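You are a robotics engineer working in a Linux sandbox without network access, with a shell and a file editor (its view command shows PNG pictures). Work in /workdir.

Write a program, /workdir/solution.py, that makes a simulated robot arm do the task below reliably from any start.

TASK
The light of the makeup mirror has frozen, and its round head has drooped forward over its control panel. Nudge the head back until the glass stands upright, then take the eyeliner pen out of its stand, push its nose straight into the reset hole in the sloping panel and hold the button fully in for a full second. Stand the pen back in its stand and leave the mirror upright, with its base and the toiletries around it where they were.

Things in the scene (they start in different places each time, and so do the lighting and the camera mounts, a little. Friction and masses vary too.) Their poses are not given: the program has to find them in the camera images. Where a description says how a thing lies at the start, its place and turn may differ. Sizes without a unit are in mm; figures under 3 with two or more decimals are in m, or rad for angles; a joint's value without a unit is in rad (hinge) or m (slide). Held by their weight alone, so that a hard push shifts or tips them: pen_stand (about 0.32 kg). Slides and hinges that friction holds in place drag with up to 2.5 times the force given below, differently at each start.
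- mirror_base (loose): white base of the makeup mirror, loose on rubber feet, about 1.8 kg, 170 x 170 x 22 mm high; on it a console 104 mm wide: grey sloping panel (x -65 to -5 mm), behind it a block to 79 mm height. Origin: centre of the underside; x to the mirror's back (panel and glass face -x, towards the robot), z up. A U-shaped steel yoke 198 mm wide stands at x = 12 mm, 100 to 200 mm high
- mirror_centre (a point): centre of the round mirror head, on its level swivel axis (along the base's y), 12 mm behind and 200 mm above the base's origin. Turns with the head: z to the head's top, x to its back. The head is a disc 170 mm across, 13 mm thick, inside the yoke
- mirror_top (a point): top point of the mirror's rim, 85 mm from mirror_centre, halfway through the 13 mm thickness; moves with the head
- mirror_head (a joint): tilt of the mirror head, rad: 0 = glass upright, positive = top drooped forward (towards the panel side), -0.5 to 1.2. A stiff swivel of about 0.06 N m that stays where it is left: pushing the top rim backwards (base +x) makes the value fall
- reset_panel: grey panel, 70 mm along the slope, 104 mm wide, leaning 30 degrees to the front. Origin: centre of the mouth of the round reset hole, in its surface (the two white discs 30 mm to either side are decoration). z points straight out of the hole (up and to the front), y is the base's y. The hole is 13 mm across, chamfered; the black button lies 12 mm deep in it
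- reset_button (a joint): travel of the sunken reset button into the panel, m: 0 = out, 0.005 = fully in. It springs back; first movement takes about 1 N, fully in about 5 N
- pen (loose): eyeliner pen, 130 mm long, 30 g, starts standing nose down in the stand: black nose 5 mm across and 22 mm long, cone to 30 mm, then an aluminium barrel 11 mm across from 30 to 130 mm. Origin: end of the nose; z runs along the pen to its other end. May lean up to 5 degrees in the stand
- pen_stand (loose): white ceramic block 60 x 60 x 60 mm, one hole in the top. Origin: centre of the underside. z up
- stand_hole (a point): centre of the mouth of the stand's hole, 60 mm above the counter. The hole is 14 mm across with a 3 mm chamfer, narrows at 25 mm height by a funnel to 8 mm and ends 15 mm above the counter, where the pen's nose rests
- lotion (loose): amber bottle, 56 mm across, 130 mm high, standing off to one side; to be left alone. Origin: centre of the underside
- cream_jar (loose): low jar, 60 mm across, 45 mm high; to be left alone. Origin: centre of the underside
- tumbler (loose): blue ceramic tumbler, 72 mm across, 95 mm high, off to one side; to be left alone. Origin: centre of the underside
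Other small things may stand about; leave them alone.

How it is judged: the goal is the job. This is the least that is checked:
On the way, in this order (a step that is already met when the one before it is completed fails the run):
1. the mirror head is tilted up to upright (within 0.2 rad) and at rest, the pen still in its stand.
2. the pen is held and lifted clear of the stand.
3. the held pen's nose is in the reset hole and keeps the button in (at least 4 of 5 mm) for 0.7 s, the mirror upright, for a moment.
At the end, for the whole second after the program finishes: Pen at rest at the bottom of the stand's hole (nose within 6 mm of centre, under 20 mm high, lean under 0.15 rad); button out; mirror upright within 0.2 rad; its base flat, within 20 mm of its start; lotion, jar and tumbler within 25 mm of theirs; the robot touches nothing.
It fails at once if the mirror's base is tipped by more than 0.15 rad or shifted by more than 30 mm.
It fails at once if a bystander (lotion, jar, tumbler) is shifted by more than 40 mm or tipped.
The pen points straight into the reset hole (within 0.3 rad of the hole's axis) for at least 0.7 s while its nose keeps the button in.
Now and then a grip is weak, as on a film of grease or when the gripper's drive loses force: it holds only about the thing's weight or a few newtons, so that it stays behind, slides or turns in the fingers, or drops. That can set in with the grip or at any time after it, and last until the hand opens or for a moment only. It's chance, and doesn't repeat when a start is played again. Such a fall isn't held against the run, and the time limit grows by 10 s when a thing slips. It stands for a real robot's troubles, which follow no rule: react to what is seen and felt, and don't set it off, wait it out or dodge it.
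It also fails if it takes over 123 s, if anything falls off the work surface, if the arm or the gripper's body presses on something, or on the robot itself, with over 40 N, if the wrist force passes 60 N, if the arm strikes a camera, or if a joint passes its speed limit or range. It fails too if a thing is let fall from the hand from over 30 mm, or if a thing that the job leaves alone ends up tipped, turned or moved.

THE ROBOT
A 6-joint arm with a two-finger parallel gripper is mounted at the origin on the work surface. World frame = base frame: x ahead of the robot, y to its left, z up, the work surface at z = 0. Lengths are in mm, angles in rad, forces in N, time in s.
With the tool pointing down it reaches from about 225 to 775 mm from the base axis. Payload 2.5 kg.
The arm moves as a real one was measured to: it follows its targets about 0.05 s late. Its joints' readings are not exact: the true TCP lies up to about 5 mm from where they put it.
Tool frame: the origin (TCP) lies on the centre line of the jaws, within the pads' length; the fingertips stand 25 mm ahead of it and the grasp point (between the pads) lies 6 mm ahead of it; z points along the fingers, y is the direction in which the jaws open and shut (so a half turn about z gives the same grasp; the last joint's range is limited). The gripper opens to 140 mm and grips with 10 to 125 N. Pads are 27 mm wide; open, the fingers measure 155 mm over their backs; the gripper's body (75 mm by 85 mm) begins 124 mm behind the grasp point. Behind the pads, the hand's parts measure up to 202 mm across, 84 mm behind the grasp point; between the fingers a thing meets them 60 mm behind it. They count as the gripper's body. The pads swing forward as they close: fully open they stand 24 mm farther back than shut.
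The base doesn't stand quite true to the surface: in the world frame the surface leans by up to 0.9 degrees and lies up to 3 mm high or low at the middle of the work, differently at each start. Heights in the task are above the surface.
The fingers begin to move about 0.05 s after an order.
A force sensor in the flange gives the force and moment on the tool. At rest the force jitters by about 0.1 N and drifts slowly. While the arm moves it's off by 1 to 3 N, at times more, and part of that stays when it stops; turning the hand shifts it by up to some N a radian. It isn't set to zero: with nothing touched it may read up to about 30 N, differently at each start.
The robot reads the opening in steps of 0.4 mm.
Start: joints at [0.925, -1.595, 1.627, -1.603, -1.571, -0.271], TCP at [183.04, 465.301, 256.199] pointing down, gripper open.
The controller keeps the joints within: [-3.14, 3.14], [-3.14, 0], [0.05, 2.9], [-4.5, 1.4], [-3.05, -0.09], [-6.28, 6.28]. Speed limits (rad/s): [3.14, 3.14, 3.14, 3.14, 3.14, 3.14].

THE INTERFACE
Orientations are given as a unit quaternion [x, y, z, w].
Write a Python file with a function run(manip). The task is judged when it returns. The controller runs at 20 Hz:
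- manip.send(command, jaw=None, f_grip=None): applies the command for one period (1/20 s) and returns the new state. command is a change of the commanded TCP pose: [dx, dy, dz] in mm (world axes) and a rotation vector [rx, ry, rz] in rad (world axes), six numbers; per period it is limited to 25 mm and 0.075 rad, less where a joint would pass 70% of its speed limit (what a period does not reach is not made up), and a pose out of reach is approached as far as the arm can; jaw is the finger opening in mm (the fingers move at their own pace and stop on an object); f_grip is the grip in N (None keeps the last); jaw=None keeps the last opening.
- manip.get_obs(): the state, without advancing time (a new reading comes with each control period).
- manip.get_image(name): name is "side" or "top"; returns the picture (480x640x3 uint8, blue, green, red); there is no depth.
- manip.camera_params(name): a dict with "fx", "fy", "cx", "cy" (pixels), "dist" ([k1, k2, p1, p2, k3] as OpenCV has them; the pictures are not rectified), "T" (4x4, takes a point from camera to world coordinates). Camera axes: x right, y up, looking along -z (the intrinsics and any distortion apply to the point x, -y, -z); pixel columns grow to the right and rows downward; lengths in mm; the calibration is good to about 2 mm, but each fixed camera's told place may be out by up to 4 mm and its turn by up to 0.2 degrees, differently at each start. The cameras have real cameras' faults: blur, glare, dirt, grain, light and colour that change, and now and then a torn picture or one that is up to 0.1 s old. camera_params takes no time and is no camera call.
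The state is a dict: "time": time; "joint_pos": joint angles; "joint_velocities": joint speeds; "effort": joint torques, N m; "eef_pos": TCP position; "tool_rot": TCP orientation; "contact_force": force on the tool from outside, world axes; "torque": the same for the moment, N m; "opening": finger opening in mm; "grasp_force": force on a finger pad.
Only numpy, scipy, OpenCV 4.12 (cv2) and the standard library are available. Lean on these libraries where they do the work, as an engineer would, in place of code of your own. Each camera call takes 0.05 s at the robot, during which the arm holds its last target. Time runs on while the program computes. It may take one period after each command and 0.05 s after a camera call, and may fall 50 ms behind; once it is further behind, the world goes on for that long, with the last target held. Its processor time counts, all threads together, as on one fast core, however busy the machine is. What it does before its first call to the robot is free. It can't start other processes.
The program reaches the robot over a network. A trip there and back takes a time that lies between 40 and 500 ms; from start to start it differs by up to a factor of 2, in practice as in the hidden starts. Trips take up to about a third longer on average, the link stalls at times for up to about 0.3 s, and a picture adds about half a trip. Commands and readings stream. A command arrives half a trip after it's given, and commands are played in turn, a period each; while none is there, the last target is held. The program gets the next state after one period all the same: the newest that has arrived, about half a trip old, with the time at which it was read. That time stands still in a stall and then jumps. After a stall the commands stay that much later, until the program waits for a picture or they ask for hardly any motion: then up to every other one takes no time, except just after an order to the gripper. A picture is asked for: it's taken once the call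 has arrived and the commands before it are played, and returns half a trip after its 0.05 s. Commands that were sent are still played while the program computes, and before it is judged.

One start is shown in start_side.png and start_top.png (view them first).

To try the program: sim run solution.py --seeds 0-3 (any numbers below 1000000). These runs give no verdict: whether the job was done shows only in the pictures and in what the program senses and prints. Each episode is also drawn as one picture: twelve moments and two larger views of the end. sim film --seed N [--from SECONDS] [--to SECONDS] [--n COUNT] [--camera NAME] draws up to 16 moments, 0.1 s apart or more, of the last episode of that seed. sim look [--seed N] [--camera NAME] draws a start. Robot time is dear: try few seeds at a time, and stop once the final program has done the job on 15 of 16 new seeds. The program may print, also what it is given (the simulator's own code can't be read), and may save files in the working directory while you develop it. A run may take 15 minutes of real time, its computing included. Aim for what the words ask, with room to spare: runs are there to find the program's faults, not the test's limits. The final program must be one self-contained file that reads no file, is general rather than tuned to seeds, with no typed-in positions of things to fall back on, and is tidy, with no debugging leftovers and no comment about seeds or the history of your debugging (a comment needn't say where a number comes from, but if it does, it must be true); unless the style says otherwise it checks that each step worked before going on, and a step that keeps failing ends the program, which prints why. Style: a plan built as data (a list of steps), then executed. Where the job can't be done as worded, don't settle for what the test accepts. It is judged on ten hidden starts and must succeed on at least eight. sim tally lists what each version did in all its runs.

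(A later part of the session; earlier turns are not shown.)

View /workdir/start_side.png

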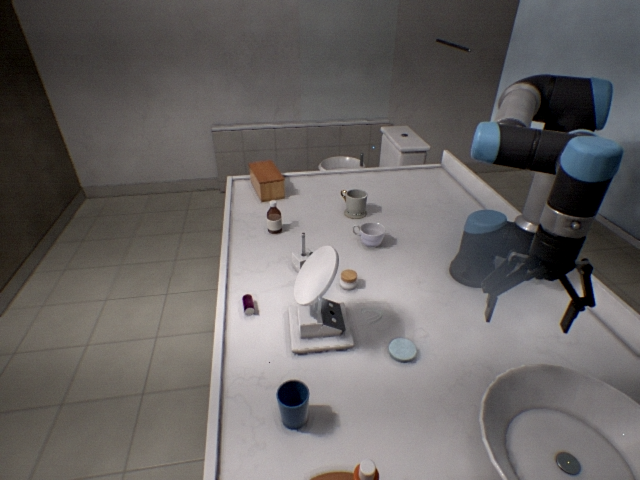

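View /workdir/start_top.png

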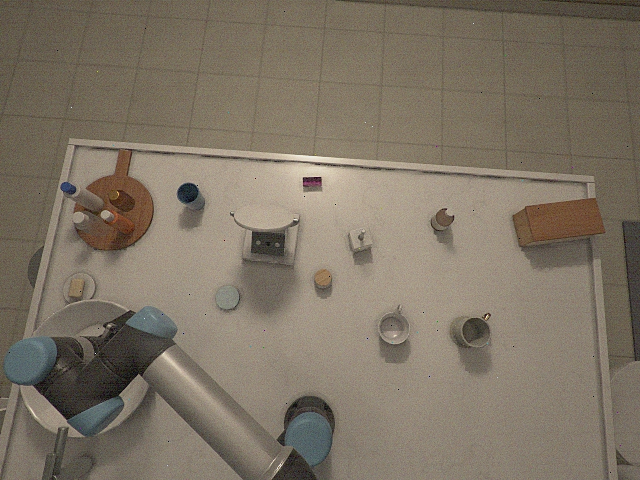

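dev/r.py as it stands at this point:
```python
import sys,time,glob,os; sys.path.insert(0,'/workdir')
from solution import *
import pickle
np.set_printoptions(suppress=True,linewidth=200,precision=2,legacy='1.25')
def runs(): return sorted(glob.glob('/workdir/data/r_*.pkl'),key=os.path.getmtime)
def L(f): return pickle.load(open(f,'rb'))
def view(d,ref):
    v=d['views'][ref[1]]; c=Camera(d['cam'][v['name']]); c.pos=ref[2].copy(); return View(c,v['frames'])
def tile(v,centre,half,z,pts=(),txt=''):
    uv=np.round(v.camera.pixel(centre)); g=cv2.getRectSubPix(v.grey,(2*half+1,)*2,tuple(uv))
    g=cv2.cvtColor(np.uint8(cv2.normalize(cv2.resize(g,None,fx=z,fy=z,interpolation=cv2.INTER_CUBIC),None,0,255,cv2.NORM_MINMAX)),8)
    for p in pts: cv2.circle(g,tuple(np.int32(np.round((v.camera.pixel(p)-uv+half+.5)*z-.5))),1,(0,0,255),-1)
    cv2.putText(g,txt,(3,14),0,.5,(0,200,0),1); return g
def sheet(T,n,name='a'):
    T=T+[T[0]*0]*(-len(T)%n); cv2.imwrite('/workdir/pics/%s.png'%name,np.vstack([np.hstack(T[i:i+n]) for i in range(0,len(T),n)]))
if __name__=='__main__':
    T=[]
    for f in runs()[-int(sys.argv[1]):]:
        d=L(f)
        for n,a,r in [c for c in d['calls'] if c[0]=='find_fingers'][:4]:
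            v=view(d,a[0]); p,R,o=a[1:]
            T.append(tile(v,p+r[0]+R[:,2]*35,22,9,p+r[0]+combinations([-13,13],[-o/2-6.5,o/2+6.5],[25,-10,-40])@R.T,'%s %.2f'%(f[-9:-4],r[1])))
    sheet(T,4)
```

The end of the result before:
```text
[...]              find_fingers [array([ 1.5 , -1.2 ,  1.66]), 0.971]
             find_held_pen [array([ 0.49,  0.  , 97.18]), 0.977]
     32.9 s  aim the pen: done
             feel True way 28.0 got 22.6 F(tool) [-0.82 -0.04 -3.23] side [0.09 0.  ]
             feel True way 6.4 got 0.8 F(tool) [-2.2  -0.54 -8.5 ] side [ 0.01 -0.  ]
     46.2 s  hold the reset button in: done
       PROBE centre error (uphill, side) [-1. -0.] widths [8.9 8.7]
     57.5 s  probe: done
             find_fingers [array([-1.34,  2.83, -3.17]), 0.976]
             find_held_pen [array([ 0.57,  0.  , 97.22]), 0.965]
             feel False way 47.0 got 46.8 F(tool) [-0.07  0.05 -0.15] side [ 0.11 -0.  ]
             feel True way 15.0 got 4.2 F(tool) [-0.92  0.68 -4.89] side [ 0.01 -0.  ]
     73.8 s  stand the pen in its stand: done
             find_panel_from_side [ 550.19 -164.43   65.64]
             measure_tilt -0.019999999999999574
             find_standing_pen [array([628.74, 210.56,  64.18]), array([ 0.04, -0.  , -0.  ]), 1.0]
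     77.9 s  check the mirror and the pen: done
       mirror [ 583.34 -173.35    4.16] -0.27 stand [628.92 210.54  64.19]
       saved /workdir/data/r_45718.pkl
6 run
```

```bash
cd /workdir; cat > dev/t2.py <<'E'
from r import *
for f in ('66782','60920'):
    d=L('/workdir/data/r_%s.pkl'%f); V=np.array([l[3]['joint_velocities'] for l in d['log']]); i,j=np.unravel_index(abs(V).argmax(),V.shape); print(f,d['log'][i][0],j,V[i],d['log'][i][3]['eef_pos'],d['log'][i][3]['joint_pos'])
    Q=np.array([l[3]['joint_pos'] for l in d['log']]); print(Q.min(0),Q.max(0))
d=L('/workdir/data/r_60920.pkl'); P=[l for l in d['log'] if l[0]=='press_button']; f0=P[45][3]['contact_force']; n=P[45][2][:,2]
for t,p,R,o in P[::5]: print('%.2f cmd %.2f meas %.2f'%(o['time'],(p-P[45][1])@n,(o['eef_pos']-P[45][1])@n),(o['contact_force']-f0)@R)
T=[]
for f in runs()[-6:]:
    d=L(f)
    for n,a,r in [c for c in d['calls'] if c[0]=='find_standing_pen'][-2:]:
        v=view(d,a[0]); T.append(tile(v,a[1]+20*Z,26,5,r[0]+a[2][::3,None]*(Z+r[1]),'%s %.2f'%(f[-9:-4],r[2])))
sheet(T[::2]+T[1::2],6)
E
python3 dev/t2.py
```

View /workdir/pics/a.png

```text
66782 register_cameras 0 [-2.17 -0.39  0.04  0.5   0.63 -1.51] [278.33  78.92 273.16] [-0.47 -2.47  2.15 -1.5  -1.37 -1.  ]
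[-1.37 -2.51  1.26 -2.56 -1.74 -1.43] [ 0.92 -1.3   2.41 -1.25 -1.    0.35]
60920 register_cameras 0 [-1.95 -0.42  0.09  0.39  0.55 -1.36] [283.85 113.56 271.86] [-0.28 -2.39  2.13 -1.55 -1.4  -0.93]
[-1.31 -2.44  1.37 -2.42 -1.6  -1.46] [ 0.92 -1.4   2.38 -1.25 -0.98  0.06]
33.77 cmd -85.89 meas -86.45 [-0.31  0.    0.39]
34.04 cmd -74.79 meas -86.45 [-0.05  0.18  0.27]
34.29 cmd -60.18 meas -80.39 [-0.46 -0.34  0.66]
34.54 cmd -45.57 meas -65.72 [ 0.29 -0.02  0.61]
34.79 cmd -26.67 meas -51.09 [-0.5  -0.34  0.61]
35.03 cmd -3.42 meas -36.07 [-0.23 -0.04  0.63]
35.29 cmd -1.60 meas -9.67 [-0.26 -0.29  0.39]
35.54 cmd -1.60 meas -1.47 [-0.27  0.05  0.24]
35.79 cmd -1.14 meas -1.57 [0.26 0.14 0.26]
36.04 cmd 0.00 meas -1.53 [0. 0. 0.]
36.29 cmd 0.91 meas -0.41 [-0.48  0.12 -0.15]
36.53 cmd 1.89 meas 0.46 [-0.2  -0.    0.59]
36.79 cmd 2.98 meas 1.63 [-0.2   0.24  0.42]
37.04 cmd 3.94 meas 2.56 [ 0.18 -0.08  0.43]
37.28 cmd 5.01 meas 3.55 [-0.2  -0.06  0.6 ]
37.52 cmd 6.00 meas 4.59 [ 0.37 -0.19  0.45]
37.79 cmd 7.01 meas 5.60 [ 0.01 -0.04  0.23]
38.04 cmd 8.02 meas 6.68 [0.1  0.02 0.33]
38.29 cmd 9.07 meas 7.68 [-0.17  0.27 -0.06]
38.54 cmd 10.09 meas 8.70 [-0.13  0.17  0.45]
38.79 cmd 11.10 meas 9.70 [-0.06  0.21  0.4 ]
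39.04 cmd 12.14 meas 10.70 [-0.12  0.26  0.09]
39.29 cmd 13.12 meas 11.75 [ 0.11 -0.25  0.58]
39.54 cmd 14.13 meas 12.75 [ 0.02 -0.35  0.29]
39.79 cmd 15.20 meas 13.79 [-0.25 -0.04  0.13]
40.04 cmd 16.16 meas 14.82 [-0.28 -0.02  0.15]
40.28 cmd 17.23 meas 15.77 [-0.4  -0.01 -0.1 ]
40.54 cmd 18.25 meas 16.88 [-0.17  0.22 -0.22]
40.79 cmd 19.24 meas 17.86 [-0.19 -0.03  0.16]
41.04 cmd 20.30 meas 18.88 [-0.33  0.2  -0.82]
41.29 cmd 21.14 meas 19.88 [ 0.06 -0.17 -1.55]
41.54 cmd 22.16 meas 20.64 [-0.78 -0.53 -1.94]
41.78 cmd 22.60 meas 21.66 [-0.53 -0.65 -2.83]
42.02 cmd 22.90 meas 22.39 [-0.57 -0.48 -3.39]
42.28 cmd 23.22 meas 22.57 [-0.92 -0.72 -3.59]
42.53 cmd 23.67 meas 23.06 [-0.46 -0.62 -4.17]
42.79 cmd 23.94 meas 23.34 [-0.56 -0.63 -4.38]
43.03 cmd 24.35 meas 23.65 [-1.17 -1.08 -6.31]
43.29 cmd 24.43 meas 23.94 [ -1.64  -1.78 -10.39]
43.54 cmd 24.43 meas 24.07 [ -1.88  -2.08 -12.67]
43.79 cmd 24.43 meas 24.08 [ -1.94  -1.99 -12.64]
44.04 cmd 24.43 meas 24.08 [ -1.97  -1.82 -12.38]
44.29 cmd 24.43 meas 24.08 [ -2.1   -1.94 -12.33]
44.54 cmd 24.03 meas 24.08 [ -2.48  -2.02 -12.46]
44.78 cmd 16.43 meas 24.08 [ -2.03  -2.04 -12.11]
45.04 cmd 6.44 meas 20.72 [-0.8  -0.23 -1.66]
45.29 cmd -2.18 meas 10.92 [0.16 0.28 0.72]
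```

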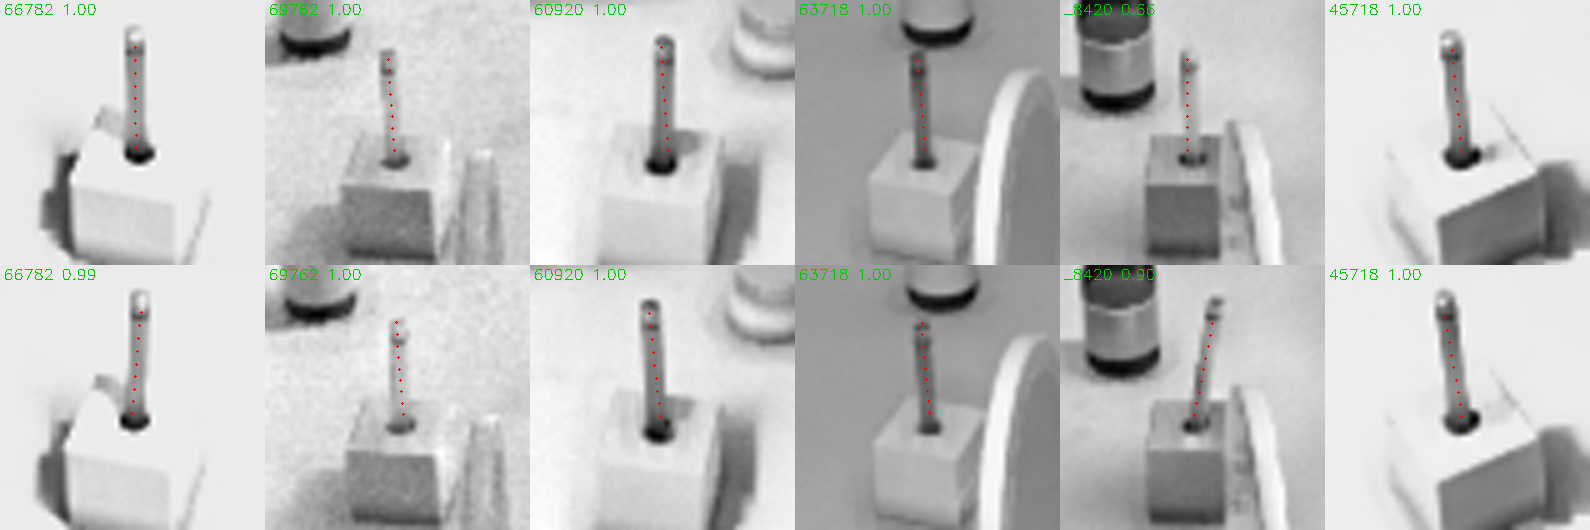

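```bash
cd /workdir; cat > dev/t3.py <<'E'
from r import *
for f in sys.argv[1:]:
    d=L('/workdir/data/r_%s.pkl'%f); P=[l for l in d['log'] if l[0]=='stand_pen']; z=np.array([l[3]['eef_pos'][2] for l in P]); k=z.argmin()
    G=[l for l in d['log'] if l[0]=='take_pen']; g=min(G,key=lambda l:l[1][2]); print(f,'grasp',g[1])
    i0=max(i for i in range(k) if z[i]>z[k]+38); f0=np.mean([l[3]['contact_force'] for l in P[i0-4:i0]],0); t0=P[i0][3]['torque']
    for t,p,R,o in P[i0:k+30:3]:
        if o['eef_pos'][2]<z[k]+20: print('%.2f'%o['time'],o['eef_pos']-g[1],o['contact_force']-f0,(np.cross(o['torque']-t0,-Z)/.32)[:2],o['opening'])
    k=[i for i,l in enumerate(G) if l[3]['grasp_force']>5][0]; t0=G[k-12][3]['torque'];f0=G[k-12][3]['contact_force']
    for t,p,R,o in G[k-3:k+24:3]: print('  g %.2f'%o['time'],o['eef_pos']-g[1],o['contact_force']-f0,(np.cross(o['torque']-t0,-Z)/.32)[:2],o['opening'])
E
python3 dev/t3.py 8420 66782
```

```text
8420 grasp [ 617.46 -166.58  116.9 ]
59.85 [-0.19  0.01 26.39] [-0.25  0.08 -0.15] [-0.02 -0.01] 9.225000000000001
60.00 [-0.19  0.01 24.89] [ 0.58  0.3  -0.47] [ 0.02 -0.03] 9.225000000000001
60.15 [-0.19  0.01 23.4 ] [ 0.39  0.15 -0.01] [-0.03 -0.03] 9.225000000000001
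60.30 [-0.19  0.01 21.9 ] [0.12 0.11 0.1 ] [-0.04 -0.03] 9.225000000000001
60.45 [-0.19  0.02 20.4 ] [ 0.29  0.04 -0.28] [-0.01 -0.03] 9.225000000000001
60.60 [-0.19  0.   18.9 ] [-0.12  0.15 -0.34] [-0.11 -0.01] 9.225000000000001
60.75 [-0.24 -0.04 17.4 ] [-0.79  0.01 -0.4 ] [-0.61 -0.23] 9.225000000000001
60.90 [-0.23 -0.04 15.91] [-0.62 -0.2   0.39] [-0.6  -0.27] 9.225000000000001
61.05 [-0.23 -0.06 14.42] [-0.28 -0.88 -0.04] [-0.63 -0.31] 9.225000000000001
61.20 [-0.25 -0.04 12.88] [-0.36 -0.16  0.18] [-0.55 -0.25] 9.225000000000001
61.35 [-0.25 -0.03 11.38] [-0.95 -0.02  0.19] [-0.66 -0.28] 9.225000000000001
61.50 [-0.25 -0.04  9.88] [-0.68  0.16  1.27] [-0.77 -0.24] 9.225000000000001
61.64 [-0.   -0.15  8.99] [-1.19  0.28  7.6 ] [-1.6   0.38] 9.225000000000001
61.80 [-0.28 -0.    7.51] [-0.69  0.19 -0.07] [-0.58 -0.19] 9.225000000000001
61.94 [-0.27 -0.04  8.12] [-0.74 -0.25  0.02] [-0.62 -0.21] 9.225000000000001
62.10 [-0.18 -0.12  9.77] [-0.27 -0.12 -0.17] [-0.28 -0.  ] 9.225000000000001
62.25 [-0.1  -0.11 10.21] [ 0.25 -0.14 -0.53] [0.   0.03] 10.332
62.40 [-0.09 -0.12 10.23] [ 0.   -0.02 -0.13] [0.02 0.01] 19.926000000000002
62.55 [-0.09 -0.11 10.23] [-0.22  0.35 -0.61] [-0.03  0.03] 29.52
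62.69 [-0.09 -0.11 10.23] [-0.22  0.06 -0.26] [0.01 0.02] 38.376
62.85 [-0.09 -0.11 10.23] [ 0.19  0.21 -0.14] [0.01 0.03] 45.018
63.00 [-0.09 -0.11 10.23] [ 0.28  0.07 -0.1 ] [0.02 0.03] 45.018
63.14 [-0.28 -0.03 14.8 ] [-0.    0.11 -1.41] [-0.03  0.02] 45.018
  g 23.20 [-0.  0.  0.] [-0.5   0.32 -0.06] [-0.03 -0.  ] 20.664
  g 23.36 [ 0.04 -0.03  0.09] [-0.33  0.25  2.07] [-0.42  0.15] 9.225000000000001
  g 23.51 [ 0.03 -0.03  0.12] [-0.46  0.08  1.6 ] [-0.4   0.07] 9.225000000000001
  g 23.66 [-0.11  0.02  1.  ] [ 0.09  0.08 -0.58] [ 0.01 -0.28] 9.225000000000001
  g 23.81 [-0.12  0.03  7.78] [-0.27  0.54 -1.01] [ 0.08 -0.13] 9.225000000000001
  g 23.96 [-0.02  0.01 18.38] [-0.06  0.38 -1.12] [0.05 0.  ] 9.225000000000001
  g 24.11 [-0.02  0.01 28.9 ] [ 0.43  0.52 -0.91] [0.04 0.03] 9.225000000000001
  g 24.25 [ 0.02 -0.01 38.6 ] [ 0.2   0.03 -0.55] [ 0.04 -0.01] 9.225000000000001
  g 24.40 [ 0.07 -0.03 44.51] [ 0.71  0.23 -0.2 ] [ 0.07 -0.01] 9.225000000000001
66782 grasp [566.06 186.18 112.97]
60.81 [-0.45  0.07 18.26] [ 0.34 -0.01 -0.34] [ 0.05 -0.03] 9.225000000000001
60.96 [-0.45  0.07 16.76] [ 0.15 -0.01  0.22] [ 0.01 -0.03] 9.225000000000001
61.12 [-0.45  0.07 15.18] [-0.21  0.34 -0.14] [ 0.02 -0.01] 9.225000000000001
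61.27 [-0.45  0.07 13.68] [-0.01  0.16  0.3 ] [ 0.07 -0.01] 9.225000000000001
61.42 [-0.45  0.07 12.18] [ 0.02  0.31 -0.19] [0.04 0.03] 9.225000000000001
61.56 [-0.45  0.07 10.76] [ 0.17  0.32 -0.12] [0.07 0.01] 9.225000000000001
61.72 [-0.46  0.07  9.18] [-0.15  0.32  0.54] [ 0.07 -0.  ] 9.225000000000001
61.87 [-0.45  0.07  7.68] [ 0.19 -0.22  0.04] [-0.   -0.05] 9.225000000000001
62.02 [-0.45  0.07  6.18] [0.39 0.02 0.29] [ 0.04 -0.01] 9.225000000000001
62.16 [-0.45  0.07  4.76] [-0.02  0.34 -0.14] [ 0.04 -0.01] 9.225000000000001
62.31 [-0.46  0.07  3.26] [ 0.22  0.17 -0.16] [0.07 0.04] 9.225000000000001
62.46 [-0.49  0.07  2.35] [-0.03  0.01  0.13] [0.04 0.03] 9.225000000000001
62.62 [-0.43  0.07  2.3 ] [ 0.09  0.16 -0.05] [0.04 0.05] 9.225000000000001
62.76 [-0.45  0.07  1.57] [ 0.4   0.58 -0.08] [0.06 0.05] 9.225000000000001
62.91 [-0.45  0.07  0.79] [ 0.33 -0.3   0.06] [ 0.1  -0.01] 9.225000000000001
63.06 [-0.42  0.07  0.06] [-0.39 -0.11  2.66] [-0.4 -0.1] 9.225000000000001
63.21 [-0.23  0.08 -0.24] [-1.88 -0.31  8.67] [-2.48 -0.54] 9.225000000000001
63.37 [-0.12  0.1  -0.44] [-2.88 -0.54 11.35] [-3.61 -0.69] 9.225000000000001
63.51 [-0.31  0.1   0.11] [-0.5   0.4   1.04] [-0.34  0.01] 9.225000000000001
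63.67 [-0.34  0.09  0.9 ] [ 0.2   0.3  -0.04] [ 0.07 -0.02] 9.225000000000001
63.82 [-0.35  0.08  0.93] [-0.02  0.04  0.51] [ 0.08 -0.03] 14.391000000000002
63.97 [-0.35  0.08  0.93] [0.12 0.15 0.16] [ 0.07 -0.03] 23.985000000000003
64.11 [-0.34  0.08  0.94] [0.16 0.2  0.52] [ 0.06 -0.02] 32.841
64.26 [-0.35  0.08  0.93] [0.03 0.12 0.23] [ 0.02 -0.04] 42.435
64.42 [-0.34  0.08  0.94] [0.32 0.12 0.61] [ 0.05 -0.02] 45.018
64.56 [-0.46  0.07  1.32] [-0.12 -0.1  -0.1 ] [-0.01 -0.03] 45.018
64.72 [-0.55  0.06 11.73] [ 0.08  0.86 -0.31] [0.13 0.01] 45.018
  g 23.77 [ 0.   -0.    0.01] [ 0.3  -0.14  0.22] [-0.01 -0.09] 18.081
  g 23.91 [ 0.09 -0.07  0.11] [-0.11 -0.11  2.33] [-0.08 -0.42] 9.225000000000001
  g 24.07 [ 0.09 -0.06  0.13] [-0.24 -0.46  1.46] [-0.09 -0.54] 9.225000000000001
  g 24.21 [-0.11 -0.02  1.02] [-0.07 -0.08 -0.59] [-0.02 -0.01] 9.225000000000001
  g 24.37 [-0.13 -0.02  8.35] [-0.35 -0.36 -0.75] [ 0.03 -0.04] 9.225000000000001
  g 24.52 [-0.03 -0.   18.97] [-0.29 -0.57 -1.07] [ 0.01 -0.05] 9.225000000000001
  g 24.66 [-0.02 -0.   28.91] [-0.07  0.32 -0.65] [ 0.03 -0.03] 9.225000000000001
  g 24.81 [ 0.02  0.01 39.1 ] [ 0.43 -0.25 -0.04] [ 0.1  -0.04] 9.225000000000001
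  g 24.97 [ 0.07  0.01 44.77] [ 0.31  0.36 -0.21] [ 0.1  -0.03] 9.225000000000001
```

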